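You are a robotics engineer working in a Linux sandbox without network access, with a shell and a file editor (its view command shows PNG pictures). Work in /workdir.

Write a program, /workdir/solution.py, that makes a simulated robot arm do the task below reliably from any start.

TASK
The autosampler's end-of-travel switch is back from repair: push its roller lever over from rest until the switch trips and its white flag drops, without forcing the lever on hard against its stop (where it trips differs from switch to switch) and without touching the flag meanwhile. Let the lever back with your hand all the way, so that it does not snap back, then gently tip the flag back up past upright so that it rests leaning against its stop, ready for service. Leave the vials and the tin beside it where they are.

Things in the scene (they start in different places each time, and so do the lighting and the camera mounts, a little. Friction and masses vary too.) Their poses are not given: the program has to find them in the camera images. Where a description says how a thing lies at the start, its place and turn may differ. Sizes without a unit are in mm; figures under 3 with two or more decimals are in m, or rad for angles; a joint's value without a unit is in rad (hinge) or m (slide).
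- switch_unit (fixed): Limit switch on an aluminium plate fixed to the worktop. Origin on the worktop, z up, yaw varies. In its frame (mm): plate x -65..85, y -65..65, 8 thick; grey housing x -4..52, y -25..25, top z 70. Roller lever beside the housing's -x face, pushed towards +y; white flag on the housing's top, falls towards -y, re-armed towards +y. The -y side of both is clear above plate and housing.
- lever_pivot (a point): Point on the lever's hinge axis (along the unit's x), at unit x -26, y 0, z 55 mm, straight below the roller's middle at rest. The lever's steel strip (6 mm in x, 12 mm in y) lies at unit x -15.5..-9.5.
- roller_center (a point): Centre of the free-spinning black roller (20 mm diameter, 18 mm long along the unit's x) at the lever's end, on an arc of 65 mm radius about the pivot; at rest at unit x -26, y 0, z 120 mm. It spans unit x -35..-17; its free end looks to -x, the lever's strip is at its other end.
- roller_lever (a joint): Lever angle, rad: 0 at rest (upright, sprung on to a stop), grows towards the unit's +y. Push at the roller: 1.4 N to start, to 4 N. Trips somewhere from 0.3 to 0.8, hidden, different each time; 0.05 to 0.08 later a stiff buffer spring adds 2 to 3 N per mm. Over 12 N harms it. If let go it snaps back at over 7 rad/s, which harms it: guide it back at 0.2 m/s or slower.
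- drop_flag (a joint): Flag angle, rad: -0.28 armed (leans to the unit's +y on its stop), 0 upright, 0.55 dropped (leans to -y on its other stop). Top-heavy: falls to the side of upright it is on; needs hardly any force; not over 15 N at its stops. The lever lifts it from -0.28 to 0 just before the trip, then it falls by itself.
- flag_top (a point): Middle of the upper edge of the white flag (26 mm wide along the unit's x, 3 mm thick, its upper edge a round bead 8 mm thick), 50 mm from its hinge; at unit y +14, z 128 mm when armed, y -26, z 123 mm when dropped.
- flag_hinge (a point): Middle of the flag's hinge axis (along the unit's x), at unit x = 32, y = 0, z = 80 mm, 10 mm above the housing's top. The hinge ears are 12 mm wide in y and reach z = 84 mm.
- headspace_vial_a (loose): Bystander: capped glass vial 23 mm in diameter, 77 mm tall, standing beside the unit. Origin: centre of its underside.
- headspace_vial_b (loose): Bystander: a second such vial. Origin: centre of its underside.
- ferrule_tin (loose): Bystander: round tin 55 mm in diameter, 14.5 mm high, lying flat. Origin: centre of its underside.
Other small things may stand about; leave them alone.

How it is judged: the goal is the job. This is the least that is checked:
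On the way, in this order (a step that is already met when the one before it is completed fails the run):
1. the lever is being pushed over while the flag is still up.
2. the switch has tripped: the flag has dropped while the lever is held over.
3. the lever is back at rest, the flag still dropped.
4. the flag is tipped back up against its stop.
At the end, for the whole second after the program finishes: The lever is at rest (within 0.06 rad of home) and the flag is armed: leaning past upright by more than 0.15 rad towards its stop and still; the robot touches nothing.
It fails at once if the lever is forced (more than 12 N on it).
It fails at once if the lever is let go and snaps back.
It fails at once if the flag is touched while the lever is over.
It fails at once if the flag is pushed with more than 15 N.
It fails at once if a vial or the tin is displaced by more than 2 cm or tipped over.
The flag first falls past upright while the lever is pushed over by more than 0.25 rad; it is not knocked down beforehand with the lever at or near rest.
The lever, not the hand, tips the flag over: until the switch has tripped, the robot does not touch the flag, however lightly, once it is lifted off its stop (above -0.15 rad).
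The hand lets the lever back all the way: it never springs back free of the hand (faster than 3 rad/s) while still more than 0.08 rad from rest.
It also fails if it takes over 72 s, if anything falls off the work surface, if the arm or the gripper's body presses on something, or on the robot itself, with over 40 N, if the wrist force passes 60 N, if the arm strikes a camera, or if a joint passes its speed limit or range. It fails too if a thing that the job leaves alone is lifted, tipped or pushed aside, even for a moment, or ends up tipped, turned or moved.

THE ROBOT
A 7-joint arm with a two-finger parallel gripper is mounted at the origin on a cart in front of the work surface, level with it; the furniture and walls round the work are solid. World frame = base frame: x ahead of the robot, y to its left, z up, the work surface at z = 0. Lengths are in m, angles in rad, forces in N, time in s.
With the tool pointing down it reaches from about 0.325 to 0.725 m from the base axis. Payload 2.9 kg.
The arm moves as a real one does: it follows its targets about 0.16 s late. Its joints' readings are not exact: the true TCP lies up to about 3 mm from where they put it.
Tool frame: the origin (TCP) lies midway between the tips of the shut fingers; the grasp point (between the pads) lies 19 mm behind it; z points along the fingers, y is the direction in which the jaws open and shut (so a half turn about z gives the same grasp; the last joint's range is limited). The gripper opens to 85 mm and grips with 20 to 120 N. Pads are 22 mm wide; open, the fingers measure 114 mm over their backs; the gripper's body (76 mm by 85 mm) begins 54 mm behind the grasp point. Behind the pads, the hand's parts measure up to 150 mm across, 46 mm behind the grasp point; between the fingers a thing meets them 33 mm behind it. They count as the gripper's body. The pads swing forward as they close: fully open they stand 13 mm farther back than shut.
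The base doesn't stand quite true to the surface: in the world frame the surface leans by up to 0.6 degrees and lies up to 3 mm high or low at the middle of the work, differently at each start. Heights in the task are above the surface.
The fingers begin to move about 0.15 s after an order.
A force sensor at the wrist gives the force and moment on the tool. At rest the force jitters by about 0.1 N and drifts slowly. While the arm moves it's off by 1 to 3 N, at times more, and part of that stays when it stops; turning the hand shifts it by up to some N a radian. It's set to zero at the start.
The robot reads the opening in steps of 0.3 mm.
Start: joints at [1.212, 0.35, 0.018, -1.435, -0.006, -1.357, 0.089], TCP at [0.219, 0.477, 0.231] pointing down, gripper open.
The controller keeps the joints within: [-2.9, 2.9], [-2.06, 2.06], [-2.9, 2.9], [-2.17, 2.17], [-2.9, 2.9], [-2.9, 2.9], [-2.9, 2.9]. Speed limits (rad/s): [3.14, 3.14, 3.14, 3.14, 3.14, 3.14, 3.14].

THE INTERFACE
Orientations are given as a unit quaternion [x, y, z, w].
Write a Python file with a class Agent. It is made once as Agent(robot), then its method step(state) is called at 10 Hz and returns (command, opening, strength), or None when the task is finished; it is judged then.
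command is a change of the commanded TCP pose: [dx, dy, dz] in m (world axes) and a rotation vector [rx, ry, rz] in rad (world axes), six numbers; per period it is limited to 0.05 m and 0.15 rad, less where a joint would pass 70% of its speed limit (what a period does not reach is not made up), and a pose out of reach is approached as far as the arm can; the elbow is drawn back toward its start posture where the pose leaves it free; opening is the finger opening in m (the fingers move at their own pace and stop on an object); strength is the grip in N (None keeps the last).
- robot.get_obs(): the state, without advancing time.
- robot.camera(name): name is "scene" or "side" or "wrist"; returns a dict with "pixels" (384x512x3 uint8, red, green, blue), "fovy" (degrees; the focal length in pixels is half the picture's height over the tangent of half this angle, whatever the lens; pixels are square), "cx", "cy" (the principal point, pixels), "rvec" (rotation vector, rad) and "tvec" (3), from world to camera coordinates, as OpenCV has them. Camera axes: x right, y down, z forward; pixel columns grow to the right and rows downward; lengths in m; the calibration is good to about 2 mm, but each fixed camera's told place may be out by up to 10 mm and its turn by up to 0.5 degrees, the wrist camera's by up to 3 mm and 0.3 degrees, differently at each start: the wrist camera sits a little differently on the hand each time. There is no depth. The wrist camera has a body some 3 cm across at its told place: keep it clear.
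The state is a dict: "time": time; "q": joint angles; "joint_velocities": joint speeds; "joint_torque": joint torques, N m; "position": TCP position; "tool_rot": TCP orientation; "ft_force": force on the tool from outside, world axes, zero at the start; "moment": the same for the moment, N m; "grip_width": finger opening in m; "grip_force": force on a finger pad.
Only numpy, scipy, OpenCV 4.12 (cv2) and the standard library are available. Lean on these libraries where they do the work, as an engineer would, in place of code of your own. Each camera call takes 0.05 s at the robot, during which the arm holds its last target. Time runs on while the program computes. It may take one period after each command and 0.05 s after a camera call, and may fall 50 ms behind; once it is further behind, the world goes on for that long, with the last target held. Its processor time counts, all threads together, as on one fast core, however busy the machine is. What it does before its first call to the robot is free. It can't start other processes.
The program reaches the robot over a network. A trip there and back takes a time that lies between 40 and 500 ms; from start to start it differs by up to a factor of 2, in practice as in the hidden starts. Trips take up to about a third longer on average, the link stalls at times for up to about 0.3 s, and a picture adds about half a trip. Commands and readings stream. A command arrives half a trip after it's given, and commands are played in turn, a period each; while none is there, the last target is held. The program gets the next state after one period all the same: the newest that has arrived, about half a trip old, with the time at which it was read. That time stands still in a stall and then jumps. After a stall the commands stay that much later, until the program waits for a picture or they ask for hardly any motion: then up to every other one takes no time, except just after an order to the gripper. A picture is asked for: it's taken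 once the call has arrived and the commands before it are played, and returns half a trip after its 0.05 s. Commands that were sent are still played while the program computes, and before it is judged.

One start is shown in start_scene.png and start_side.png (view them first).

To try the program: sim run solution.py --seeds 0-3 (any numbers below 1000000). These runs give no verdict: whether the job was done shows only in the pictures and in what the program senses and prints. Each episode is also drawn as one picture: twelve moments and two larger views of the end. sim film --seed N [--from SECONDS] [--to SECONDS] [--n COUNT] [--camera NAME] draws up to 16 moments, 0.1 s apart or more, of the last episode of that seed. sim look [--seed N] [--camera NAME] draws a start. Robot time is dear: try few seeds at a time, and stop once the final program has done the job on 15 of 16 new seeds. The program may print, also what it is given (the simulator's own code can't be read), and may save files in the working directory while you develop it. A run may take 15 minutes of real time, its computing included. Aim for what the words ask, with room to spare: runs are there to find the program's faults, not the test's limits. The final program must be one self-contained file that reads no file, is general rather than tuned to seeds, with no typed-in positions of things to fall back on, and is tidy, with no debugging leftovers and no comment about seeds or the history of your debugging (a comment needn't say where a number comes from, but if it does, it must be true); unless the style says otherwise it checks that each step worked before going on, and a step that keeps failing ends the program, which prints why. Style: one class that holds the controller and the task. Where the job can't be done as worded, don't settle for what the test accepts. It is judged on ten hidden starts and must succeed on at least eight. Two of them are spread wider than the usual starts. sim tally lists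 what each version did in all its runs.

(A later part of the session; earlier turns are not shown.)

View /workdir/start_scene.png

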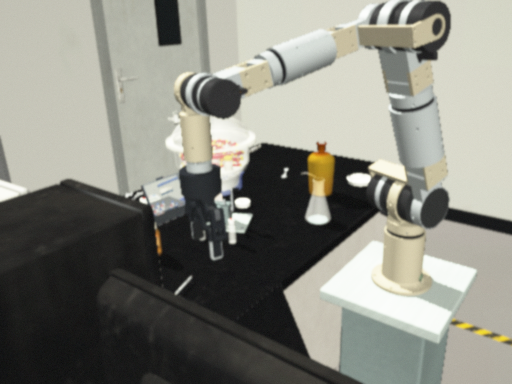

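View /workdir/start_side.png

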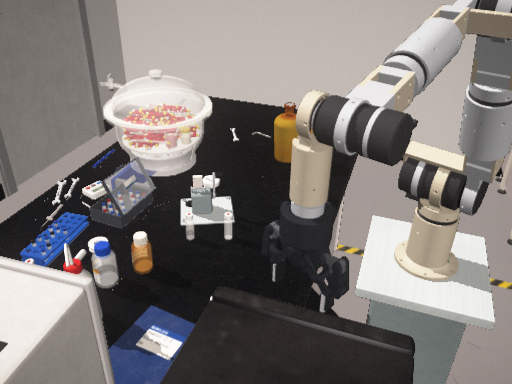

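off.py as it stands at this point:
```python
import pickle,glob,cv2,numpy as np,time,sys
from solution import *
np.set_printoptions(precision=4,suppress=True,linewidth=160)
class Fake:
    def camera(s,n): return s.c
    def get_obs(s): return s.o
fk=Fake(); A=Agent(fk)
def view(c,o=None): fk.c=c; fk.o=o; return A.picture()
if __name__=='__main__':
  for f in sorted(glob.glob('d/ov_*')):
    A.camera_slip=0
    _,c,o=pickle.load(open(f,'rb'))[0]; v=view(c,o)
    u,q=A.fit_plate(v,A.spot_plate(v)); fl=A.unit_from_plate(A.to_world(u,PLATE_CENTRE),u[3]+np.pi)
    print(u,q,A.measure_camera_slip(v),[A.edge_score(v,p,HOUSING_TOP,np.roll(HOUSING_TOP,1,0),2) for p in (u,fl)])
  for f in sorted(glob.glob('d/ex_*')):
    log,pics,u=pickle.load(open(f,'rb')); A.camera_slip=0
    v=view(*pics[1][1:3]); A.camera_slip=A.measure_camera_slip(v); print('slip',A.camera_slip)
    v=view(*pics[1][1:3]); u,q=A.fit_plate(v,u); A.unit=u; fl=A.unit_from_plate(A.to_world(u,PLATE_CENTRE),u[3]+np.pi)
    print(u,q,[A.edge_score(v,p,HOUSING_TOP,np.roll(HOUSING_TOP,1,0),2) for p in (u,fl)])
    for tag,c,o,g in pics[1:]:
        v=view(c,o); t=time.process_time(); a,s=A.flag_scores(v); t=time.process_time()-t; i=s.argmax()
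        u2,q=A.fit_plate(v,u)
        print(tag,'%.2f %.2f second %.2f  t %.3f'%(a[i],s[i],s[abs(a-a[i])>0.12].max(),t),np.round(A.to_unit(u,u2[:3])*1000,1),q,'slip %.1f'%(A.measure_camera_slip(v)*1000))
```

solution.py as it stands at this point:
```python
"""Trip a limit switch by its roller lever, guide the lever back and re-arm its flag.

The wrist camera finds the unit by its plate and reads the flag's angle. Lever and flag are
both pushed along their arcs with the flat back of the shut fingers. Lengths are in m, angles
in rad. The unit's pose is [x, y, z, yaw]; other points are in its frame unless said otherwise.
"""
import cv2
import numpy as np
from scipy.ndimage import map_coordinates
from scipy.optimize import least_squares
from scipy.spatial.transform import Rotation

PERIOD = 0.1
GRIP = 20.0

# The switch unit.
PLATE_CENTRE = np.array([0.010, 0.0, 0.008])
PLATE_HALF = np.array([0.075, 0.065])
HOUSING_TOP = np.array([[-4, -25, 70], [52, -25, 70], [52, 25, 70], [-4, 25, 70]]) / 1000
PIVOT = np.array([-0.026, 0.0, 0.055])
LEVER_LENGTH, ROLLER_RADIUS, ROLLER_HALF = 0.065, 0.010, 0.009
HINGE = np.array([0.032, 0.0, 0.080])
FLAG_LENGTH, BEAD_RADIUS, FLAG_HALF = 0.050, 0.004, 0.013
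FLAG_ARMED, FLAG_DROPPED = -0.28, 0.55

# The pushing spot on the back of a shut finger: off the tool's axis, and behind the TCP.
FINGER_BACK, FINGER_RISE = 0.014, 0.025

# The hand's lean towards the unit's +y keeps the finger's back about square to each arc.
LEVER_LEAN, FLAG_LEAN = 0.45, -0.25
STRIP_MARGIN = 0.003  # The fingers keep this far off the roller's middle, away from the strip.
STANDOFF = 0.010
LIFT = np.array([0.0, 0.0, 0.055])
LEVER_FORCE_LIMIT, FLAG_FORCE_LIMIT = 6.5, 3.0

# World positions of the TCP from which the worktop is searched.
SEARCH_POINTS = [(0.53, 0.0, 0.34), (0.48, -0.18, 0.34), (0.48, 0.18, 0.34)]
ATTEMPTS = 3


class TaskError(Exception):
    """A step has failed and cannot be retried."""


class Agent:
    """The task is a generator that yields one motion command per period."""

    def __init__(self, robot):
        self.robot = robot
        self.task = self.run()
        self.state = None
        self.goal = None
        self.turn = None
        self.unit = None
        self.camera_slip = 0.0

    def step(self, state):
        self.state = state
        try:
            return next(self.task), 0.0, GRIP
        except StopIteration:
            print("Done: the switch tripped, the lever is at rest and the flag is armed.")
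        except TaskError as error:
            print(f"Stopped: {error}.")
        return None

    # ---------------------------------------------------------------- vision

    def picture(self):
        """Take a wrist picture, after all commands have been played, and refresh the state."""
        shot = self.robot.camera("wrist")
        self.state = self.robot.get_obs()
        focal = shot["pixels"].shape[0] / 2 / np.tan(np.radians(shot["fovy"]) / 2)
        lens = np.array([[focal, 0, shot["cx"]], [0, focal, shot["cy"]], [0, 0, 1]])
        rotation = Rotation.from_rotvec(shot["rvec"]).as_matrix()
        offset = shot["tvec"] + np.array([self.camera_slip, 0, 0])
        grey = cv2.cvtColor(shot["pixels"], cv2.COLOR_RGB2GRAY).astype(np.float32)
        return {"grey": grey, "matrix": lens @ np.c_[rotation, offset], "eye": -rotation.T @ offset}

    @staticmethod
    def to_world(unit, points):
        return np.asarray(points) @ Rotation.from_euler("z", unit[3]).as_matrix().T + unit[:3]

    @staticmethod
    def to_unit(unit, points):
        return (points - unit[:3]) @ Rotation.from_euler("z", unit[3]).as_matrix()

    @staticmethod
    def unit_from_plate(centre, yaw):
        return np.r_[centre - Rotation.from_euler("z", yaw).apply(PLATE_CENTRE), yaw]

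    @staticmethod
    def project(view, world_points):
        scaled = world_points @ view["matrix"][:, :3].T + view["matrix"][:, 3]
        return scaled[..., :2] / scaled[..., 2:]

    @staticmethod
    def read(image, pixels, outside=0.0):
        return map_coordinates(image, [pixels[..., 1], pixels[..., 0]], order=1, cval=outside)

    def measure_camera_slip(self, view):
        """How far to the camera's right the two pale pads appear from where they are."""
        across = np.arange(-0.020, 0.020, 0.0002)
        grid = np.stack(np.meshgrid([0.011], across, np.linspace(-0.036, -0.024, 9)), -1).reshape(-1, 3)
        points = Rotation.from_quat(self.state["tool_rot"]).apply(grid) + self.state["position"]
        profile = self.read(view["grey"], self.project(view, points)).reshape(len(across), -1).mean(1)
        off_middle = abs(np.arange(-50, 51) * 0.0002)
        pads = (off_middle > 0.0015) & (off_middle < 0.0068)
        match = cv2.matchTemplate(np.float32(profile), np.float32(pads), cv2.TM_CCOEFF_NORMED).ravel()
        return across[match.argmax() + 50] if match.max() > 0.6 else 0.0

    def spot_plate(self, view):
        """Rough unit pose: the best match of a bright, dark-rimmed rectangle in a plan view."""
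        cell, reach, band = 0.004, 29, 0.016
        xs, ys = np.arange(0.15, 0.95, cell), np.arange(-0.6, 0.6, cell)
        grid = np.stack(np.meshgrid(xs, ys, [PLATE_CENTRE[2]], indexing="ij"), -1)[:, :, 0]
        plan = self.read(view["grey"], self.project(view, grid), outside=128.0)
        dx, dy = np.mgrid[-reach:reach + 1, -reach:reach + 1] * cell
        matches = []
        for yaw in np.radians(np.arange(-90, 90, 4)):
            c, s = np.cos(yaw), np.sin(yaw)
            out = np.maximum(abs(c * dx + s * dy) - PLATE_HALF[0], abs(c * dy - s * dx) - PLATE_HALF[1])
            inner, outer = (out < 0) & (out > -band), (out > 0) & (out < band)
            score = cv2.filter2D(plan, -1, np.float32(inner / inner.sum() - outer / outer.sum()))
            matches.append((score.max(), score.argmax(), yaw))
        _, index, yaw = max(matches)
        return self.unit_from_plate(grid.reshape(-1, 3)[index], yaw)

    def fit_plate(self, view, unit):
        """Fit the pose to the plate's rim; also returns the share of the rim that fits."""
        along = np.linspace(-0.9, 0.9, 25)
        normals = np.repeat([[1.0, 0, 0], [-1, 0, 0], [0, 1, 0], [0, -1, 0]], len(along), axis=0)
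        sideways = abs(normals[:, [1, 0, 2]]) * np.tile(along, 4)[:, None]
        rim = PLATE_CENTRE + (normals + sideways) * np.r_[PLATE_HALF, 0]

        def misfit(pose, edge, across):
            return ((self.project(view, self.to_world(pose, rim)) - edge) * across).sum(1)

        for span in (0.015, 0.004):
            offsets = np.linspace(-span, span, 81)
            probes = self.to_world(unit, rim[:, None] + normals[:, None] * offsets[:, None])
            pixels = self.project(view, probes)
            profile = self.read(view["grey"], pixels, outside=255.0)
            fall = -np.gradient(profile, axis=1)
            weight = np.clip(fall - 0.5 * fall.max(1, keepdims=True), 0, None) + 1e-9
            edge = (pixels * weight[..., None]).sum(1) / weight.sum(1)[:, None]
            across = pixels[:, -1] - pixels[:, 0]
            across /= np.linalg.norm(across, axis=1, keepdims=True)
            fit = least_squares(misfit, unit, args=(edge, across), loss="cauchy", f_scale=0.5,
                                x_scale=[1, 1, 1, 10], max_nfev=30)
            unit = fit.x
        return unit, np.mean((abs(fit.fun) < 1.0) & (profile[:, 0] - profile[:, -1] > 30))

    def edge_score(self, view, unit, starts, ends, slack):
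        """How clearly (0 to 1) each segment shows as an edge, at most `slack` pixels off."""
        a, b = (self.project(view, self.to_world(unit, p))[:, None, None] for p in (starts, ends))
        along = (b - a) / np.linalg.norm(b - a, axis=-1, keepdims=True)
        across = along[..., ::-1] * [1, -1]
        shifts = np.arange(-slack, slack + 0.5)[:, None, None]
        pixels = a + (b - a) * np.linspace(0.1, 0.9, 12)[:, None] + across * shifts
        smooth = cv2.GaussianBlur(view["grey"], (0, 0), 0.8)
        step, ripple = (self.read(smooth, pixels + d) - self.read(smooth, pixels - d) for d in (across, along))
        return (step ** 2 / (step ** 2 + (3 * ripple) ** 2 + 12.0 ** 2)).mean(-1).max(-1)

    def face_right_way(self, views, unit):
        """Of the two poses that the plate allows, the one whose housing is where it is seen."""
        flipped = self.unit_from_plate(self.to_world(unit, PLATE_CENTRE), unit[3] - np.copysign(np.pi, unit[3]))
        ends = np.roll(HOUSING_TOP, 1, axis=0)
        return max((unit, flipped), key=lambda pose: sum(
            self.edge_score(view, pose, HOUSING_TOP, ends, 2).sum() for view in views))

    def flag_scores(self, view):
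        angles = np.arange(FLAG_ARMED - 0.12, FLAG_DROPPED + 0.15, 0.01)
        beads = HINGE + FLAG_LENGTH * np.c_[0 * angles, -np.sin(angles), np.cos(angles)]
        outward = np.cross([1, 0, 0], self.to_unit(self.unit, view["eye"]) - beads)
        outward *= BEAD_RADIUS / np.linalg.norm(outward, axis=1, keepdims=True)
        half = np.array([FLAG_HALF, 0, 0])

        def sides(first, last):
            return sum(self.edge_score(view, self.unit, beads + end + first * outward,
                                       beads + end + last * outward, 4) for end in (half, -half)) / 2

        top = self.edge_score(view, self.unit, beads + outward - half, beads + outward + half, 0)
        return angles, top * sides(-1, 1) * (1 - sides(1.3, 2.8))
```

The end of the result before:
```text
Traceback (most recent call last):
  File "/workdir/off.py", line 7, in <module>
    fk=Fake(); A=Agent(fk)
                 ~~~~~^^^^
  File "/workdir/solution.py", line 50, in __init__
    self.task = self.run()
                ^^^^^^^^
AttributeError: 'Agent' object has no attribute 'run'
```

```bash
cd /workdir; printf '\n    def run(self):\n        yield\n' >> solution.py; python3 off.py
```

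```text
[ 0.4523 -0.1491 -0.0015 -0.6003] 0.94 -0.003400000000000101 [array([0.5192, 0.9241, 0.5636, 0.8932], dtype=float32), array([0.0261, 0.3927, 0.0002, 0.6932], dtype=float32)]
[ 0.4575 -0.2516 -0.0019  0.2292] 0.97 -0.0008000000000001166 [array([0.4646, 0.9728, 0.6589, 0.8999], dtype=float32), array([0.1694, 0.3841, 0.7261, 0.9653], dtype=float32)]
[ 0.5421 -0.2355  0.0015 -1.0754] 0.83 -0.000400000000000119 [array([0.3854, 0.2234, 0.3947, 0.9157], dtype=float32), array([0.2312, 0.4898, 0.2283, 0.1319], dtype=float32)]
[0.4962 0.1695 0.0017 0.4883] 0.88 -0.003200000000000102 [array([0.5154, 0.9402, 0.5277, 0.167 ], dtype=float32), array([0.0913, 0.1975, 0.0214, 0.4825], dtype=float32)]
slip -0.0018000000000001105
[ 0.5435 -0.2404 -0.0006 -1.084 ] 0.94 [array([0.7261, 0.9089, 0.5708, 0.8293], dtype=float32), array([0.0667, 0.4679, 0.0432, 0.461 ], dtype=float32)]
close 0.24 0.29 second 0.19  t 0.015 [-0. -0.  0.] 0.94 slip -0.0
trim -0.24 0.37 second 0.11  t 0.017 [ 0.1  0.2 -0.3] 0.92 slip 1.4
trim -0.24 0.47 second 0.10  t 0.016 [ 0.2 -0.5 -0.3] 0.92 slip 1.6
pre -0.24 0.50 second 0.09  t 0.017 [ 0.2 -0.5 -0.4] 0.93 slip 1.2
th0.120 -0.12 0.35 second 0.29  t 0.018 [-0.1 -0.6 -0.3] 0.94 slip 1.4
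th0.145 -0.24 0.32 second 0.28  t 0.018 [-0.1 -0.6 -0.1] 0.84 slip 2.0
th0.170 -0.08 0.51 second 0.18  t 0.019 [-0.2 -0.6 -0.1] 0.84 slip 1.6
th0.195 -0.06 0.73 second 0.12  t 0.018 [-0.2 -0.7 -0.3] 0.84 slip 1.6
th0.220 -0.02 0.80 second 0.10  t 0.016 [-0.2 -0.6 -0.4] 0.82 slip 1.4
th0.245 0.00 0.85 second 0.08  t 0.017 [-0.2 -0.7 -0.2] 0.85 slip 1.6
th0.270 0.02 0.85 second 0.11  t 0.018 [-0.2 -0.7 -0.1] 0.86 slip 1.6
th0.295 0.14 0.85 second 0.17  t 0.015 [-0.2 -0.6 -0.3] 0.85 slip 1.6
th0.320 0.47 0.74 second 0.27  t 0.016 [-0.3 -0.6 -0.3] 0.86 slip 1.6
th0.345 0.44 0.75 second 0.26  t 0.015 [-0.3 -0.7 -0.2] 0.86 slip 1.4
post 0.52 0.84 second 0.14  t 0.021 [ 0.  -0.6 -0. ] 0.85 slip 2.0
post_up 0.52 0.80 second 0.11  t 0.020 [-0.1  0.  -0.1] 0.85 slip 1.4
trim 0.56 0.38 second 0.13  t 0.019 [ 1.2 -0.8  0.5] 0.71 slip 2.6
r0 0.56 0.40 second 0.16  t 0.018 [ 1.3 -0.9  0.6] 0.7 slip -1.2
r-0.030 0.35 0.19 second 0.14  t 0.020 [ 1.1 -0.8  0.3] 0.69 slip 1.4
r-0.020 -0.22 0.18 second 0.13  t 0.021 [ 0.9 -0.9 -0.5] 0.71 slip 0.4
r-0.012 -0.37 0.23 second 0.12  t 0.023 [ 0.8 -0.8 -0.7] 0.75 slip 1.6
r-0.005 -0.23 0.20 second 0.15  t 0.019 [ 1.  -0.9 -0.6] 0.75 slip 1.4
end -0.23 0.40 second 0.13  t 0.019 [-0.1 -0.1 -0.2] 0.94 slip 1.0
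slip -0.0036000000000000996
[ 0.4935  0.1655 -0.0031  0.4883] 0.93 [array([0.6894, 0.928 , 0.6918, 0.7939], dtype=float32), array([0.0038, 0.3326, 0.297 , 0.415 ], dtype=float32)]
close -0.05 0.28 second 0.19  t 0.018 [ 0. -0. -0.] 0.93 slip -0.0
trim -0.20 0.44 second 0.05  t 0.020 [-0.5 -0.2 -0.1] 0.93 slip 0.4
trim -0.22 0.51 second 0.09  t 0.020 [-0.6 -1.  -0. ] 0.94 slip 0.4
pre -0.22 0.45 second 0.09  t 0.018 [-0.7 -1.   0.1] 0.94 slip 0.4
th0.120 -0.21 0.54 second 0.16  t 0.021 [-0.9 -1.1 -0.1] 0.94 slip 0.4
th0.145 -0.16 0.49 second 0.21  t 0.020 [-0.9 -1.1  0.1] 0.94 slip 0.4
th0.170 -0.18 0.43 second 0.29  t 0.018 [-0.9 -1.   0. ] 0.95 slip 0.4
th0.195 -0.30 0.35 second 0.30  t 0.020 [-0.9 -1.1  0.2] 0.84 slip 0.4
th0.220 -0.15 0.34 second 0.27  t 0.020 [-0.9 -1.   0.3] 0.84 slip 0.4
th0.245 -0.13 0.51 second 0.13  t 0.019 [-0.9 -1.1  0.4] 0.84 slip 0.6
th0.270 -0.10 0.70 second 0.11  t 0.020 [-1.  -1.   0.4] 0.84 slip 0.4
th0.295 -0.08 0.84 second 0.11  t 0.020 [-1.  -1.1  0.2] 0.83 slip 0.2
th0.320 -0.06 0.83 second 0.12  t 0.024 [-1.  -1.   0.2] 0.84 slip 0.4
th0.345 -0.04 0.82 second 0.13  t 0.020 [-1.  -1.   0.1] 0.85 slip 0.2
th0.370 -0.01 0.83 second 0.22  t 0.024 [-1.  -1.1  0.2] 0.84 slip 0.8
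th0.395 0.01 0.85 second 0.22  t 0.010 [-1.  -1.   0.3] 0.86 slip 0.6
th0.420 0.03 0.81 second 0.25  t 0.019 [-1.1 -1.   0.4] 0.85 slip 0.6
th0.445 0.25 0.34 second 0.18  t 0.020 [-1.1 -1.1  0.4] 0.83 slip 0.8
th0.470 0.28 0.35 second 0.13  t 0.019 [-1.1 -1.   0.5] 0.82 slip 0.6
th0.495 0.28 0.33 second 0.10  t 0.015 [-1.1 -1.   0.5] 0.82 slip 0.6
th0.520 0.28 0.33 second 0.11  t 0.017 [-1.1 -1.   0.4] 0.82 slip 0.4
post 0.54 0.86 second 0.27  t 0.017 [-0.6 -1.   0.2] 0.85 slip 0.2
post_up 0.53 0.85 second 0.15  t 0.016 [-0.5 -0.4  0.3] 0.86 slip -0.8
trim 0.56 0.56 second 0.14  t 0.018 [ 0.5 -0.6  0. ] 0.68 slip 0.2
r0 0.56 0.55 second 0.14  t 0.018 [ 0.6 -0.8  0.7] 0.68 slip -0.2
r-0.030 0.38 0.26 second 0.07  t 0.015 [ 0.4 -0.6 -0.2] 0.7 slip 0.6
r-0.020 -0.22 0.28 second 0.10  t 0.018 [ 0.2 -0.7 -0.7] 0.74 slip 2.0
r-0.012 -0.22 0.33 second 0.13  t 0.020 [ 0.1 -0.7 -0.8] 0.75 slip 1.0
r-0.005 -0.23 0.37 second 0.13  t 0.016 [ 0.  -0.7 -0.3] 0.75 slip 0.4
end -0.23 0.47 second 0.10  t 0.016 [-0.6 -0.2 -0. ] 0.93 slip -0.6
```

```bash
cd /workdir; cat > kin.py <<'E'
import pickle,glob,numpy as np
from scipy.spatial.transform import Rotation as R
import itertools
np.set_printoptions(precision=4,suppress=True,linewidth=160)
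S=[s for f in glob.glob('d/ex_*') for s,_,_ in pickle.load(open(f,'rb'))[0]]
Q=np.array([s['q'] for s in S]);P=np.array([s['position'] for s in S]);T=R.from_quat([s['tool_rot'] for s in S])
print(Q.min(0),Q.max(0))
def fr(sg):
    r=R.identity(len(Q));o=[]
    for i,a in enumerate('zyzyzyz'): r=r*R.from_euler(a,(sg[i]*Q[:,i])[:,None]); o.append(r)
    return o
b=min((np.std((fr((1,1)+sg)[-1].inv()*T).as_matrix(),0).sum(),sg) for sg in itertools.product((1,-1),repeat=5));print(b)
o=fr((1,1)+b[1])
Am=np.stack([np.tile([0,0,1.],(len(Q),1))]+[o[i].apply([0,0,1]) for i in (1,3,5)],-1).reshape(-1,4)
x=np.linalg.lstsq(Am,P.ravel(),rcond=None)[0];print(x,np.std(Am@x-P.ravel()))
E
python3 kin.py
```

```text
[-0.4588  0.1723 -0.3118 -1.8128 -0.4636 -1.6513 -0.1651] [ 1.2161  0.8013  0.0654 -1.0871  0.1379 -0.9889  0.9763]
(np.float64(9.697711603737979e-15), (1, -1, 1, -1, 1))
[0.2792 0.4814 0.3637 0.4153] 0.018955326507831275
```

```bash
cd /workdir; cat >> kin.py <<'E'
Am=np.concatenate([np.tile(np.eye(3),(len(Q),1,1))]+[o[i].as_matrix() for i in range(7)],-1).reshape(-1,24)
x=np.linalg.lstsq(Am,P.ravel(),rcond=1e-7)[0];print(x.reshape(8,3),np.std(Am@x-P.ravel()))
L=x.reshape(8,3); sg=(1,1)+b[1]; E=(o[-1].inv()*T)[0]
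def fk(q):
    r=R.identity();p=L[0].copy()
    for i,a in enumerate('zyzyzyz'): r=r*R.from_euler(a,sg[i]*q[i]); p=p+r.apply(L[i+1])
    return p,r*E
from scipy.optimize import least_squares
lim=np.array([2.9,2.06,2.9,2.17,2.9,2.9,2.9])
def ik(p,r):
    def f(q):
        a,b_=fk(q); return np.r_[a-p,0.3*(b_*r.inv()).as_rotvec(),0.01*q[2]]
    s=least_squares(f,[0,.5,0,-1.5,0,-1.2,0],bounds=(-lim,lim)); return s.x,np.linalg.norm(s.fun[:3])
for rad in (0.40,0.44,0.48,0.6,0.65,0.7):
  for yaw in (-1.1,-0.75,0.75,1.1):
    out=[]
    for pt,lean in (([-.029,.016,.082],.45),([-.029,-.04,.165],.45),([.032,-.05,.16],-.25),([-.05,0,.21],0)):
        q,e=ik(np.array([rad,0,0])+R.from_euler('z',yaw).apply(pt),R.from_euler('xz',[np.pi-lean,yaw])); out.append('q4 %.2f e %.0f'%(q[3],e*1000))
    print(rad,yaw,out)
E
python3 kin.py
```

```text
[-0.4588  0.1723 -0.3118 -1.8128 -0.4636 -1.6513 -0.1651] [ 1.2161  0.8013  0.0654 -1.0871  0.1379 -0.9889  0.9763]
(np.float64(9.697711603737979e-15), (1, -1, 1, -1, 1))
[0.2792 0.4814 0.3637 0.4153] 0.018955326507831275
[[-0.      0.      0.1139]
 [ 0.      0.0328  0.1139]
 [-0.      0.0328  0.2119]
 [ 0.     -0.0285  0.2119]
 [ 0.     -0.0285  0.1927]
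 [-0.     -0.0263  0.1927]
 [-0.     -0.0263  0.1564]
 [ 0.     -0.      0.1564]] 5.189182285167207e-16
0.4 -1.1 ['q4 -1.67 e 0', 'q4 -1.75 e 0', 'q4 -2.12 e 0', 'q4 -1.88 e 0']
0.4 -0.75 ['q4 -1.79 e 0', 'q4 -1.84 e 0', 'q4 -2.01 e 0', 'q4 -1.91 e 0']
0.4 0.75 ['q4 -2.17 e 1', 'q4 -2.17 e 1', 'q4 -1.58 e 0', 'q4 -1.91 e 0']
0.4 1.1 ['q4 -2.17 e 2', 'q4 -2.17 e 1', 'q4 -1.54 e 0', 'q4 -1.88 e 0']
0.44 -1.1 ['q4 -1.54 e 0', 'q4 -1.63 e 0', 'q4 -2.03 e 0', 'q4 -1.78 e 0']
0.44 -0.75 ['q4 -1.67 e 0', 'q4 -1.72 e 0', 'q4 -1.91 e 0', 'q4 -1.82 e 0']
0.44 0.75 ['q4 -2.17 e 1', 'q4 -2.14 e 0', 'q4 -1.45 e 0', 'q4 -1.82 e 0']
0.44 1.1 ['q4 -2.17 e 1', 'q4 -2.16 e 0', 'q4 -1.40 e 0', 'q4 -1.78 e 0']
0.48 -1.1 ['q4 -1.40 e 0', 'q4 -1.50 e 0', 'q4 -1.93 e 0', 'q4 -1.67 e 0']
0.48 -0.75 ['q4 -1.53 e 0', 'q4 -1.60 e 0', 'q4 -1.81 e 0', 'q4 -1.71 e 0']
0.48 0.75 ['q4 -2.17 e 0', 'q4 -2.03 e 0', 'q4 -1.30 e 0', 'q4 -1.71 e 0']
0.48 1.1 ['q4 -2.17 e 1', 'q4 -2.06 e 0', 'q4 -1.26 e 0', 'q4 -1.67 e 0']
0.6 -1.1 ['q4 -0.85 e 0', 'q4 -1.02 e 0', 'q4 -1.60 e 0', 'q4 -1.28 e 0']
0.6 -0.75 ['q4 -1.05 e 0', 'q4 -1.16 e 0', 'q4 -1.46 e 0', 'q4 -1.34 e 0']
0.6 0.75 ['q4 -1.89 e 0', 'q4 -1.69 e 0', 'q4 -0.75 e 0', 'q4 -1.34 e 0']
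0.6 1.1 ['q4 -1.98 e 0', 'q4 -1.72 e 0', 'q4 -0.65 e 0', 'q4 -1.28 e 0']
0.65 -1.1 ['q4 -0.47 e 0', 'q4 -0.74 e 0', 'q4 -1.44 e 0', 'q4 -1.09 e 0']
0.65 -0.75 ['q4 -0.77 e 0', 'q4 -0.92 e 0', 'q4 -1.29 e 0', 'q4 -1.15 e 0']
0.65 0.75 ['q4 -1.73 e 0', 'q4 -1.52 e 0', 'q4 -0.31 e 0', 'q4 -1.15 e 0']
0.65 1.1 ['q4 -1.82 e 0', 'q4 -1.55 e 0', 'q4 0.02 e 2', 'q4 -1.09 e 0']
0.7 -1.1 ['q4 0.25 e 12', 'q4 -0.24 e 0', 'q4 -1.26 e 0', 'q4 -0.84 e 0']
0.7 -0.75 ['q4 -0.27 e 0', 'q4 -0.58 e 0', 'q4 -1.09 e 0', 'q4 -0.92 e 0']
0.7 0.75 ['q4 -1.56 e 0', 'q4 -1.33 e 0', 'q4 -0.25 e 15', 'q4 -0.92 e 0']
0.7 1.1 ['q4 -1.65 e 0', 'q4 -1.37 e 0', 'q4 -0.28 e 22', 'q4 -0.84 e 0']
```

```bash
cd /workdir; cat > mk.py <<'E'
s=open('solution.py').read()
head_start=s.index('# The pushing spot'); head_end=s.index('class TaskError')
s=s[:head_start]+'''# The hand.
FINGER_BACK, FINGER_RISE = 0.014, 0.025  # Pushing spot: off the tool's axis, behind the TCP.
WRIST_LENGTH = 0.313                     # From the wrist's centre to the TCP.
WRIST_MIN_RADIUS = 0.37                  # Nearer to the base's axis the elbow runs out of range.

# Places of the TCP from which to look.
SEARCH_POINTS = np.array([[0.53, 0.0, 0.34], [0.48, -0.18, 0.34], [0.48, 0.18, 0.34]])  # World frame.
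SURVEY_POINT = np.array([-0.040, 0.0, 0.21])
INSPECT_POINT = np.array([-0.030, -0.012, 0.16])
CLEAR_HEIGHT = 0.16

# The two pushes. The hand leans towards the unit's +y to keep the finger about square to the arc.
LEVER_LEAN, FLAG_LEAN = 0.40, -0.20
STRIP_MARGIN = 0.005                     # The fingers meet the roller this far towards its free end.
LEVER_CLEAR, LEVER_WATCH, LEVER_MAX = -0.18, 0.20, 0.95
FLAG_CLEAR, FLAG_TIPPED = 0.77, -0.09
FLAG_NEARLY_UP, FLAG_FALLEN = -0.12, 0.15
LEVER_FORCE_LIMIT, FLAG_FORCE_LIMIT = 6.5, 4.0
ATTEMPTS = 3


'''+s[head_end:]
a=s.index('class TaskError'); b=s.index('    @staticmethod\n    def to_world')
s=s[:a]+'''class TaskError(Exception):
    """A step has failed and cannot be retried."""


class Agent:
    """The task is a generator that yields one motion command per period."""

    def __init__(self, robot):
        self.robot = robot
        self.task = self.run()
        self.state = None
        self.goal = None          # Where the commands given so far put the TCP (world frame)
        self.turn = None          # and how they turn the hand.
        self.rest_force = None
        self.camera_slip = 0.0
        self.unit = None

    def step(self, state):
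        self.state = state
        try:
            return next(self.task), 0.0, GRIP
        except StopIteration:
            print("Done: the switch tripped, the lever is at rest and the flag is armed.")
        except TaskError as error:
            print(f"Stopped: {error}.")
        return None

    # ------------------------------------------------------------------ task

    def run(self):
        self.goal = np.array(self.state["position"])
        self.turn = Rotation.from_quat(self.state["tool_rot"])
        yield from self.find_unit()
        yield from self.trip_switch()
        yield from self.rearm_flag()

    def find_unit(self):
        """Spot the plate from high up, then measure its pose from straight above."""
        tool_to_image = self.picture()["matrix"] @ np.r_[np.c_[self.turn.as_matrix(), self.goal], [[0, 0, 0, 1]]]
        yield from self.move(np.r_[self.goal[:2], SEARCH_POINTS[0, 2]])
        for point in SEARCH_POINTS:
            yield from self.move(point, Rotation.from_euler("x", np.pi), speed=0.25)
            yield from self.hold(0.3)
            overview = self.picture()
            self.unit, fitting = self.fit_plate(overview, self.spot_plate(overview))
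            if fitting < 0.55 or abs(self.unit[2]) > 0.02:
                continue
            self.camera_slip = self.measure_camera_slip({**overview, "matrix": tool_to_image})
            yield from self.move(self.to_world(self.unit, SURVEY_POINT), self.hand())
            yield from self.hold(0.6)
            survey = self.picture()
            self.unit, fitting = self.fit_plate(survey, self.unit)
            if fitting > 0.7 and abs(self.unit[2]) < 0.015:
                self.unit = self.face_right_way([overview, survey], self.unit)
                return
            yield from self.move(point)
        raise TaskError("the switch unit was not found")

    def trip_switch(self):
        """Push the lever in small steps until the flag falls, then guide it back to rest."""
        turn, angle = self.lever_hand(), LEVER_WATCH

        def place(lever):
            roller = self.roller_centre(lever) - [STRIP_MARGIN, 0, 0]
            return self.pushing_place(roller, ROLLER_RADIUS, turn)

        for _ in range(ATTEMPTS):
            yield from self.come_down(place(LEVER_CLEAR), turn)
            angle = yield from self.sweep(place, LEVER_CLEAR, angle, 0.4, LEVER_FORCE_LIMIT)
            flag = FLAG_ARMED
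            while flag < FLAG_FALLEN and angle < LEVER_MAX and self.load() < LEVER_FORCE_LIMIT:
                angle += 0.04 if flag < FLAG_NEARLY_UP else 0.02
                yield from self.move(place(angle))
                yield from self.hold(0.2)
                flag = self.flag_angle(self.picture())
            yield from self.sweep(place, angle, LEVER_CLEAR, 0.4)
            yield from self.go_up()
            if (yield from self.inspect()) > FLAG_FALLEN:
                return
        raise TaskError("the flag did not drop when the lever was pushed")

    def rearm_flag(self):
        """Carry the flag just past upright, from where it falls on to its stop."""
        turn = self.hand(FLAG_LEAN)

        def place(flag):
            return self.pushing_place(self.bead_centre(flag), BEAD_RADIUS, turn)

        for attempt in range(ATTEMPTS):
            yield from self.come_down(place(FLAG_CLEAR), turn)
            angle = yield from self.sweep(place, FLAG_CLEAR, FLAG_TIPPED - 0.06 * attempt, 0.3, FLAG_FORCE_LIMIT)
            yield from self.hold(0.5)
            yield from self.sweep(place, angle, FLAG_CLEAR, 0.8)
            yield from self.go_up()
            if (yield from self.inspect()) < FLAG_NEARLY_UP:
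                return
        raise TaskError("the flag did not come to rest against its stop")

    def inspect(self):
        """Look from clear above: check that the lever is at rest and return the flag's angle."""
        yield from self.move(self.to_world(self.unit, INSPECT_POINT), self.lever_hand())
        for _ in range(ATTEMPTS):
            yield from self.hold(0.5)
            view = self.picture()
            if abs(self.lever_angle(view)) < 0.12:
                return self.flag_angle(view)
        raise TaskError("the lever did not come back to rest")

    # -------------------------------------------------------------- geometry

    @staticmethod
    def roller_centre(angle, radius=LEVER_LENGTH):
        return PIVOT + radius * np.stack([0 * angle, np.sin(angle), np.cos(angle)], -1)

    @staticmethod
    def bead_centre(angle):
        return HINGE + FLAG_LENGTH * np.stack([0 * angle, -np.sin(angle), np.cos(angle)], -1)

    def hand(self, lean=0.0, pitch=0.0):
        """Pointing down with the camera on the unit's +x side; the wrist leans to +y, pitches to +x."""
        return Rotation.from_euler("xyxz", [np.pi, pitch, -lean, self.unit[3]]) if False else (
            Rotation.from_euler("ZXY", [self.unit[3], -lean, pitch]) * Rotation.from_euler("x", np.pi))

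    def lever_hand(self):
        """The hand's turn for the lever, pitched no more than it takes to keep the elbow in range."""
        farthest = self.roller_centre(LEVER_MAX)
        for pitch in np.linspace(0.0, 0.25, 6):
            turn = self.hand(LEVER_LEAN, pitch)
            wrist = self.pushing_place(farthest, ROLLER_RADIUS, turn) - turn.apply([0, 0, WRIST_LENGTH])
            if np.hypot(*wrist[:2]) > WRIST_MIN_RADIUS:
                break
        return turn

    def pushing_place(self, centre, radius, turn):
        """World place of the TCP at which the finger's back touches a round part from the -y side."""
        return self.to_world(self.unit, centre) + turn.apply([0, radius + FINGER_BACK, FINGER_RISE])

'''.replace('''Rotation.from_euler("xyxz", [np.pi, pitch, -lean, self.unit[3]]) if False else (
            Rotation.from_euler("ZXY", [self.unit[3], -lean, pitch]) * Rotation.from_euler("x", np.pi))''','''Rotation.from_euler("ZXY", [self.unit[3], -lean, pitch]) * Rotation.from_euler("x", np.pi)''')+s[b:]
a=s.index('    @staticmethod\n    def project')
s=s[:a]+'''    # ---------------------------------------------------------------- motion

    @staticmethod
    def ramp(seconds):
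        """Progress from 0 to 1 at the end of each period, easing in and out."""
        u = np.linspace(0, 1, int(seconds / PERIOD) + 2)[1:]
        return u * u * (3 - 2 * u)

    def load(self):
        return np.linalg.norm(self.state["ft_force"] - self.rest_force)

    def command(self, goal, turn):
        change = np.r_[goal - self.goal, (turn * self.turn.inv()).as_rotvec()]
        self.goal, self.turn = goal, turn
        return change

    def hold(self, seconds):
        for _ in range(round(seconds / PERIOD)):
            yield np.zeros(6)

    def move(self, goal, turn=None, speed=0.15):
        """Move in a straight line, turning on the way."""
        start, start_turn = self.goal, self.turn
        spin = np.zeros(3) if turn is None else (turn * start_turn.inv()).as_rotvec()
        for share in self.ramp(max(np.linalg.norm(goal - start) / speed, np.linalg.norm(spin) / 0.6)):
            yield self.command(start + share * (goal - start), Rotation.from_rotvec(share * spin) * start_turn)

    def sweep(self, place, start, end, rate, force_limit=np.inf):
        """Follow place(s) from start to end, or until the load is too high; returns the s reached."""
        for s in start + (end - start) * self.ramp(abs(end - start) / rate):
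            yield self.command(place(s), self.turn)
            if self.load() > force_limit:
                break
        return s

    def settle(self):
        """Let the arm come to rest, take out its position error and zero the force."""
        yield from self.hold(0.5)
        self.picture()
        self.rest_force = np.array(self.state["ft_force"])
        yield np.r_[self.goal - self.state["position"], np.zeros(3)]

    def come_down(self, goal, turn):
        """Go over the goal at a clear height and lower the hand to it, watching for contact."""
        def place(height):
            return np.r_[goal[:2], height]

        yield from self.move(place(CLEAR_HEIGHT), turn)
        yield from self.settle()
        yield from self.sweep(place, CLEAR_HEIGHT, goal[2], 0.05, LEVER_FORCE_LIMIT)
        if self.load() > LEVER_FORCE_LIMIT:
            yield from self.go_up()
            raise TaskError("the hand met something on its way down")
        yield from self.settle()

    def go_up(self):
        yield from self.move(np.r_[self.goal[:2], CLEAR_HEIGHT], speed=0.08)

    # ---------------------------------------------------------------- vision

    def picture(self):
        """Take a wrist picture, which waits for the commands to be played, and refresh the state."""
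        shot = self.robot.camera("wrist")
        self.state = self.robot.get_obs()
        focal = shot["pixels"].shape[0] / 2 / np.tan(np.radians(shot["fovy"]) / 2)
        lens = np.array([[focal, 0, shot["cx"]], [0, focal, shot["cy"]], [0, 0, 1]])
        rotation = Rotation.from_rotvec(shot["rvec"]).as_matrix()
        offset = shot["tvec"] + np.array([self.camera_slip, 0, 0])
        grey = cv2.cvtColor(shot["pixels"], cv2.COLOR_RGB2GRAY).astype(np.float32)
        return {"grey": grey, "matrix": lens @ np.c_[rotation, offset], "eye": -rotation.T @ offset}

'''+s[a:]
s=s.replace('''"""How far to the camera's right the two pale pads appear from where they are."""''','''"""The camera's sideways mounting error, from the two pale pads; the view is in the tool's frame."""''')
s=s.replace('''        points = Rotation.from_quat(self.state["tool_rot"]).apply(grid) + self.state["position"]
''','').replace('self.project(view, points)).reshape','self.project(view, grid)).reshape').replace('world_points','points')
a=s.index('    def flag_scores')
s=s[:a]+'''    def flag_angle(self, view):
        """The angle at which the bead's far edge and both its ends show, with nothing beyond them."""
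        angles = np.arange(FLAG_ARMED - 0.1, FLAG_DROPPED + 0.1, 0.01)
        beads = self.bead_centre(angles)
        outward = np.cross([1, 0, 0], self.to_unit(self.unit, view["eye"]) - beads)
        outward *= BEAD_RADIUS / np.linalg.norm(outward, axis=1, keepdims=True)
        half = np.array([FLAG_HALF, 0, 0])

        def ends(first, last):
            return sum(self.edge_score(view, self.unit, beads + end + first * outward,
                                       beads + end + last * outward, 4) for end in (half, -half)) / 2

        far_edge = self.edge_score(view, self.unit, beads + outward - half, beads + outward + half, 0)
        return angles[self.best(far_edge * ends(-1, 1) * (1 - ends(1.3, 2.8)),angles)]

    def best(self, score, angles):
        return np.argmax(score)

    def lever_angle(self, view):
        """The angle at which both long edges of the lever's strip show."""
        angles = np.arange(-0.2, LEVER_MAX, 0.02)
        low, high = (self.roller_centre(angles, radius) + [STRIP_OFFSET, 0, 0] for radius in (0.020, 0.050))
        half = STRIP_HALF * np.c_[0 * angles, np.cos(angles), -np.sin(angles)]
        score = sum(self.edge_score(view, self.unit, low + side, high + side, 3) for side in (half, -half))
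        return angles[self.best(score,angles)]
'''
s=s.replace("LEVER_LENGTH, ROLLER_RADIUS, ROLLER_HALF = 0.065, 0.010, 0.009","LEVER_LENGTH, ROLLER_RADIUS = 0.065, 0.010\nSTRIP_OFFSET, STRIP_HALF = 0.0135, 0.006")
open('solution.py','w').write(s)
E
python3 mk.py; cat > off2.py <<'E'
from off import *
def best(sc,a):
    i=sc.argmax(); print('  %.2f (%.2f / %.2f)'%(a[i],sc[i],sc[abs(a-a[i])>0.12].max()),end=''); return i
A.best=best
for f,sl in zip(sorted(glob.glob('d/ex_*')),(-.0004,-.0032)):
    log,pics,u=pickle.load(open(f,'rb')); A.camera_slip=sl
    v=view(*pics[1][1:3]); A.unit,q=A.fit_plate(v,u)
    for tag,c,o,g in pics[1:]:
        if tag[0]=='r':continue
        v=view(c,o); print(tag,end=''); A.flag_angle(v); A.lever_angle(v); print()
E
python3 off2.py
```

```text
close  0.24 (0.29 / 0.19)  -0.04 (1.29 / 0.47)
trim  -0.24 (0.37 / 0.11)  -0.04 (1.83 / 0.82)
trim  -0.24 (0.46 / 0.10)  -0.04 (1.93 / 0.68)
pre  -0.24 (0.49 / 0.10)  -0.04 (1.92 / 0.68)
th0.120  -0.11 (0.35 / 0.26)  0.22 (1.94 / 0.47)
th0.145  -0.24 (0.31 / 0.29)  0.26 (1.94 / 0.30)
th0.170  -0.06 (0.50 / 0.18)  0.30 (1.92 / 0.39)
th0.195  -0.07 (0.73 / 0.11)  0.30 (1.92 / 0.26)
th0.220  -0.02 (0.82 / 0.10)  0.34 (1.94 / 0.34)
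th0.245  0.00 (0.83 / 0.08)  0.36 (1.95 / 0.31)
th0.270  0.02 (0.84 / 0.11)  0.38 (1.95 / 0.26)
th0.295  0.14 (0.84 / 0.17)  0.40 (1.93 / 0.19)
th0.320  0.42 (0.73 / 0.27)  0.42 (1.95 / 0.21)
th0.345  0.42 (0.73 / 0.27)  0.44 (1.95 / 0.22)
post  0.52 (0.81 / 0.14)  -0.04 (1.90 / 0.75)
post_up  0.52 (0.80 / 0.11)  -0.04 (1.85 / 0.81)
trim  0.56 (0.38 / 0.13)  0.02 (0.59 / 0.38)
end  -0.23 (0.40 / 0.13)  -0.02 (1.59 / 0.79)
close  -0.05 (0.28 / 0.19)  -0.02 (1.79 / 0.63)
trim  -0.20 (0.45 / 0.05)  -0.02 (1.87 / 0.83)
trim  -0.22 (0.51 / 0.08)  -0.04 (1.91 / 0.64)
pre  -0.22 (0.44 / 0.09)  -0.04 (1.88 / 0.59)
th0.120  -0.21 (0.54 / 0.16)  0.30 (1.92 / 0.25)
th0.145  -0.16 (0.49 / 0.21)  0.34 (1.89 / 0.36)
th0.170  -0.18 (0.43 / 0.29)  0.36 (1.91 / 0.32)
th0.195  -0.30 (0.35 / 0.29)  0.38 (1.91 / 0.27)
th0.220  -0.15 (0.34 / 0.27)  0.40 (1.94 / 0.24)
th0.245  -0.13 (0.51 / 0.13)  0.42 (1.90 / 0.22)
th0.270  -0.10 (0.71 / 0.11)  0.46 (1.87 / 0.31)
th0.295  -0.08 (0.84 / 0.11)  0.48 (1.87 / 0.29)
th0.320  -0.06 (0.83 / 0.12)  0.50 (1.89 / 0.31)
th0.345  -0.04 (0.82 / 0.13)  0.52 (1.88 / 0.31)
th0.370  -0.02 (0.83 / 0.18)  0.54 (1.87 / 0.33)
th0.395  0.01 (0.86 / 0.22)  0.56 (1.84 / 0.36)
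th0.420  0.03 (0.81 / 0.26)  0.60 (1.84 / 0.47)
th0.445  0.25 (0.33 / 0.18)  0.62 (1.85 / 0.68)
th0.470  0.28 (0.34 / 0.14)  0.64 (1.85 / 0.74)
th0.495  0.28 (0.32 / 0.11)  0.66 (1.86 / 0.52)
th0.520  0.27 (0.33 / 0.11)  0.68 (1.85 / 0.66)
post  0.54 (0.86 / 0.27)  -0.02 (1.87 / 0.61)
post_up  0.53 (0.84 / 0.15)  -0.04 (1.83 / 0.83)
trim  0.56 (0.56 / 0.14)  0.90 (0.37 / 0.34)
end  -0.23 (0.47 / 0.10)  -0.04 (1.84 / 0.76)
```

```bash
cd /workdir; python3 - <<'E'
s=open('solution.py').read()
s=s.replace('''self.best(far_edge * ends(-1, 1) * (1 - ends(1.3, 2.8)),angles)''','np.argmax(far_edge * ends(-1, 1) * (1 - ends(1.3, 2.8)))').replace('self.best(score,angles)','np.argmax(score)').replace('''    def best(self, score, angles):
        return np.argmax(score)

''','').replace("high + side, 3)","high + side, 2)")
open('solution.py','w').write(s)
E
cat > dbg_tail.py <<'E'

import pickle,time
np.set_printoptions(precision=4,suppress=True,linewidth=160)
Base=Agent
class Rec:
    def __init__(s,r): s.r=r; s.pics=[]
    def camera(s,n): s.c=s.r.camera(n); return s.c
    def get_obs(s): return s.r.get_obs()
class Agent(Base):
    def __init__(s,r): Base.__init__(s,Rec(r)); s.log=[]; s.pics=[]
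    def step(s,st):
        r=Base.step(s,st)
        s.log.append((st,s.goal))
        if r is None: pickle.dump((s.log,s.pics,s.unit,s.camera_slip),open('d/run_%d.pkl'%(time.time()*1000),'wb'))
        return r
    def fit_plate(s,v,u):
        r=Base.fit_plate(s,v,u); print('fit',r,'slip %.4f'%s.camera_slip); s.pics.append(('fit',s.robot.c,s.state)); return r
    def flag_angle(s,v):
        a=Base.flag_angle(s,v); l=s.lever_angle(v); s.pics.append(('f%.2f l%.2f'%(a,l),s.robot.c,s.state))
        print('%.1f lever %.2f flag %.2f load %.1f err'%(s.state['time'],l,a,s.load()),np.round(s.to_unit(np.r_[s.goal,s.unit[3]],s.state['position'])*1000,1)); return a
    def sweep(s,place,a,b,*k):
        n=len(s.log); r=yield from Base.sweep(s,place,a,b,*k)
        print('%.1f sweep %.2f->%.2f got %.2f peak %.1f'%(s.state['time'],a,b,r,max(np.linalg.norm(x[0]['ft_force']-s.rest_force) for x in s.log[n:]))); return r
E
cat solution.py dbg_tail.py > dbg.py; sim run dbg.py --seeds 1-4
```

```text
seed 1: ran (37.75 s, 0.17 s of it while the program computed)
  peaks (forces smoothed over 0.04 s; joint_speed as a share of its limit): {'wrist_N': 4.69, 'joint_speed': 0.28}
  printed:
    fit (array([0.4962, 0.1695, 0.0016, 0.489 ]), np.float64(0.88)) slip 0.0000
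    fit (array([ 0.4936,  0.1659, -0.0033,  0.4855]), np.float64(0.92)) slip -0.0032
    9.4 sweep 0.16->0.10 got 0.10 peak 0.9
    11.3 sweep -0.18->0.20 got 0.20 peak 4.2
    12.0 lever 0.24 flag -0.22 load 3.7 err [-1.2  0.2 -0.3]
    12.7 lever 0.30 flag -0.19 load 3.5 err [ 0.1  1.4 -0.4]
    13.3 lever 0.34 flag -0.11 load 3.2 err [ 0.1  0.6 -0.2]
    13.9 lever 0.36 flag -0.13 load 2.7 err [ 0.   0.5 -0.2]
    14.6 lever 0.40 flag -0.27 load 3.3 err [ 0.1  0.5 -0.1]
    15.2 lever 0.42 flag -0.10 load 4.0 err [ 0.1  0.5 -0. ]
    15.9 lever 0.46 flag -0.07 load 4.2 err [ 0.1  0.5 -0.1]
    16.5 lever 0.48 flag -0.06 load 4.4 err [ 0.1  0.6 -0.1]
    17.2 lever 0.50 flag -0.04 load 4.1 err [ 0.3  0.7 -0.1]
    17.8 lever 0.54 flag -0.03 load 3.6 err [ 0.2  0.5 -0. ]
    18.5 lever 0.56 flag 0.00 load 4.4 err [ 0.2  0.6 -0. ]
    19.1 lever 0.58 flag 0.03 load 4.1 err [ 0.1  0.5 -0.1]
    19.8 lever 0.60 flag 0.05 load 4.3 err [ 0.1  0.4 -0.1]
    20.4 lever 0.62 flag 0.31 load 3.7 err [ 0.   0.4 -0.2]
    22.3 sweep 0.58->-0.18 got -0.18 peak 4.2
    24.2 lever -0.04 flag 0.52 load 0.2 err [0.3 2.  0.4]
    27.9 sweep 0.16->0.08 got 0.08 peak 0.8
    31.8 sweep 0.77->-0.09 got -0.09 peak 0.7
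    33.4 sweep -0.09->0.77 got 0.77 peak 1.4
    36.4 lever -0.04 flag -0.24 load 0.7 err [ 0.5 -0.3  2.2]
    Done: the switch tripped, the lever is at rest and the flag is armed.
seed 2: ran (37.02 s, 0.17 s of it while the program computed)
  peaks (forces smoothed over 0.04 s; joint_speed as a share of its limit): {'wrist_N': 4.86, 'joint_speed': 0.32}
  printed:
    fit (array([ 0.4525, -0.1492, -0.0014, -0.5994]), np.float64(0.94)) slip 0.0000
    fit (array([ 0.4526, -0.1528, -0.0043, -0.6049]), np.float64(0.94)) slip -0.0010
    9.4 sweep 0.16->0.10 got 0.10 peak 1.1
    11.4 sweep -0.18->0.20 got 0.20 peak 1.9
    12.0 lever 0.24 flag -0.19 load 2.6 err [ 0.1 -0.2  0.5]
    12.7 lever 0.28 flag -0.10 load 2.8 err [0.  0.1 0.4]
    13.3 lever 0.30 flag -0.12 load 2.7 err [-0.   0.2  0.4]
    14.0 lever 0.32 flag -0.12 load 2.5 err [-0.1  0.2  0.3]
    14.6 lever 0.34 flag -0.11 load 2.6 err [-0.1  0.1  0.3]
    15.2 lever 0.36 flag -0.09 load 2.9 err [-0.1 -0.1  0.4]
    15.9 lever 0.38 flag -0.06 load 2.9 err [-0.1  0.1  0.4]
    16.5 lever 0.40 flag -0.04 load 3.1 err [-0.  -0.   0.3]
    17.3 lever 0.42 flag -0.02 load 3.3 err [-0.1  0.1  0.4]
    17.9 lever 0.44 flag -0.01 load 3.8 err [-0.  -0.1  0.4]
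    18.6 lever 0.46 flag 0.01 load 4.1 err [ 0.  -0.1  0.5]
    19.2 lever 0.48 flag 0.05 load 4.6 err [ 0.  -0.1  0.4]
    19.9 lever 0.48 flag 0.45 load 5.1 err [ 0.  -0.2  0.5]
    21.7 sweep 0.50->-0.18 got -0.18 peak 5.3
    23.6 lever -0.04 flag 0.48 load 0.5 err [-0.4  1.2  0.4]
    27.3 sweep 0.16->0.08 got 0.08 peak 0.9
    31.1 sweep 0.77->-0.09 got -0.09 peak 0.9
    32.7 sweep -0.09->0.77 got 0.77 peak 1.0
    35.6 lever -0.04 flag -0.25 load 0.4 err [ 0.8 -1.   0.7]
    Done: the switch tripped, the lever is at rest and the flag is armed.
seed 3: ran (59.67 s, 0.15 s of it while the program computed)
  peaks (forces smoothed over 0.04 s; joint_speed as a share of its limit): {'wrist_N': 5.9, 'joint_speed': 0.29}
  printed:
    fit (array([ 0.4577, -0.2517, -0.002 ,  0.2279]), np.float64(0.97)) slip 0.0000
    fit (array([ 0.4589, -0.2579, -0.0051,  0.2257]), np.float64(0.93)) slip -0.0008
    9.6 sweep 0.16->0.10 got 0.10 peak 0.7
    11.4 sweep -0.18->0.20 got 0.20 peak 2.6
    11.9 lever 0.24 flag -0.24 load 2.1 err [-1.  -0.  -0.1]
    12.4 lever 0.28 flag -0.24 load 2.6 err [-0.9 -0.1 -0.2]
    13.0 lever 0.32 flag -0.20 load 3.4 err [-0.8 -0.1 -0.2]
    13.5 lever 0.36 flag -0.35 load 3.7 err [-0.2 -0.1 -0. ]
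    14.0 lever 0.40 flag -0.35 load 4.1 err [-0.2 -0.1 -0.1]
    14.6 lever 0.44 flag -0.33 load 4.5 err [-0.2 -0.1 -0.1]
    15.1 lever 0.46 flag -0.31 load 5.0 err [-0.2 -0.1 -0.1]
    15.6 lever 0.50 flag -0.28 load 4.1 err [0.2 0.  0.1]
    16.1 lever 0.54 flag -0.25 load 4.3 err [ 0.2 -0.   0.3]
    16.6 lever 0.56 flag -0.22 load 4.4 err [ 0.2 -0.1  0.6]
    17.2 lever 0.58 flag -0.18 load 4.2 err [ 0.1 -0.2  0.9]
    17.7 lever 0.62 flag -0.13 load 4.2 err [ 0.1 -0.   0. ]
    18.2 lever 0.66 flag 0.17 load 5.5 err [ 0.  -0.3  0.2]
    20.5 sweep 0.72->-0.18 got -0.18 peak 5.6
    22.4 lever -0.00 flag 0.47 load 0.4 err [ 0.5  0.6 -0. ]
    25.9 sweep 0.16->0.08 got 0.08 peak 0.8
    29.6 sweep 0.77->-0.09 got -0.09 peak 0.8
    31.2 sweep -0.09->0.77 got 0.77 peak 1.0
    34.0 lever -0.00 flag -0.05 load 0.2 err [ 0.2 -0.3  1.3]
    37.5 sweep 0.16->0.08 got 0.08 peak 0.9
    41.5 sweep 0.77->-0.15 got -0.15 peak 0.7
    43.2 sweep -0.15->0.77 got 0.77 peak 0.8
    46.0 lever 0.02 flag -0.05 load 0.4 err [ 0.1 -0.2  1.1]
    49.6 sweep 0.16->0.08 got 0.08 peak 0.9
    53.7 sweep 0.77->-0.21 got -0.21 peak 1.1
    55.5 sweep -0.21->0.77 got 0.77 peak 5.7
    58.3 lever 0.02 flag -0.05 load 0.3 err [ 0.2 -0.2  1.1]
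    Stopped: the flag did not come to rest against its stop.
seed 4: ran (32.67 s, 0.19 s of it while the program computed)
  peaks (forces smoothed over 0.04 s; joint_speed as a share of its limit): {'wrist_N': 9.46, 'joint_speed': 0.21}
  printed:
    fit (array([ 0.6218, -0.001 , -0.0032, -0.0725]), np.float64(1.0)) slip 0.0000
    fit (array([ 0.6216, -0.0028, -0.0043, -0.0756]), np.float64(0.95)) slip -0.0006
    8.7 sweep 0.16->0.10 got 0.10 peak 1.0
    10.5 sweep -0.18->0.20 got 0.20 peak 5.3
    11.1 lever 0.24 flag -0.13 load 2.8 err [-1.2 -0.   0. ]
    11.6 lever 0.30 flag -0.10 load 3.4 err [-0.8  0.2 -0.1]
    12.2 lever 0.32 flag -0.22 load 3.2 err [-0.3  0.3  0.1]
    12.7 lever 0.36 flag -0.05 load 3.4 err [-0.1  0.5 -0. ]
    13.3 lever 0.38 flag -0.03 load 3.1 err [0.  0.3 0.2]
    13.8 lever 0.40 flag 0.00 load 2.9 err [-0.1  0.4  0. ]
    14.3 lever 0.42 flag 0.02 load 2.9 err [-0.1  0.4  0.1]
    14.9 lever 0.42 flag 0.04 load 3.3 err [-0.2  0.3  0. ]
    15.5 lever 0.44 flag 0.08 load 3.2 err [-0.2  0.4  0.1]
    16.0 lever 0.46 flag 0.19 load 3.4 err [-0.3  0.1  0.1]
    17.7 sweep 0.46->-0.18 got -0.18 peak 3.4
    19.6 lever -0.04 flag 0.52 load 3.3 err [-0.2 -1.3  0.2]
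    23.1 sweep 0.16->0.08 got 0.08 peak 1.0
    26.9 sweep 0.77->-0.09 got -0.09 peak 0.7
    28.5 sweep -0.09->0.77 got 0.77 peak 2.0
    31.3 lever -0.04 flag -0.23 load 0.4 err [ 0.4 -0.3  0.4]
    Done: the switch tripped, the lever is at rest and the flag is armed.
seed 1 drawn, picture: /workdir/pics/film_11_1.png
seed 2 drawn, picture: /workdir/pics/film_11_2.png
seed 3 drawn, picture: /workdir/pics/film_11_3.png
seed 4 drawn, picture: /workdir/pics/film_11_4.png
4 run
```

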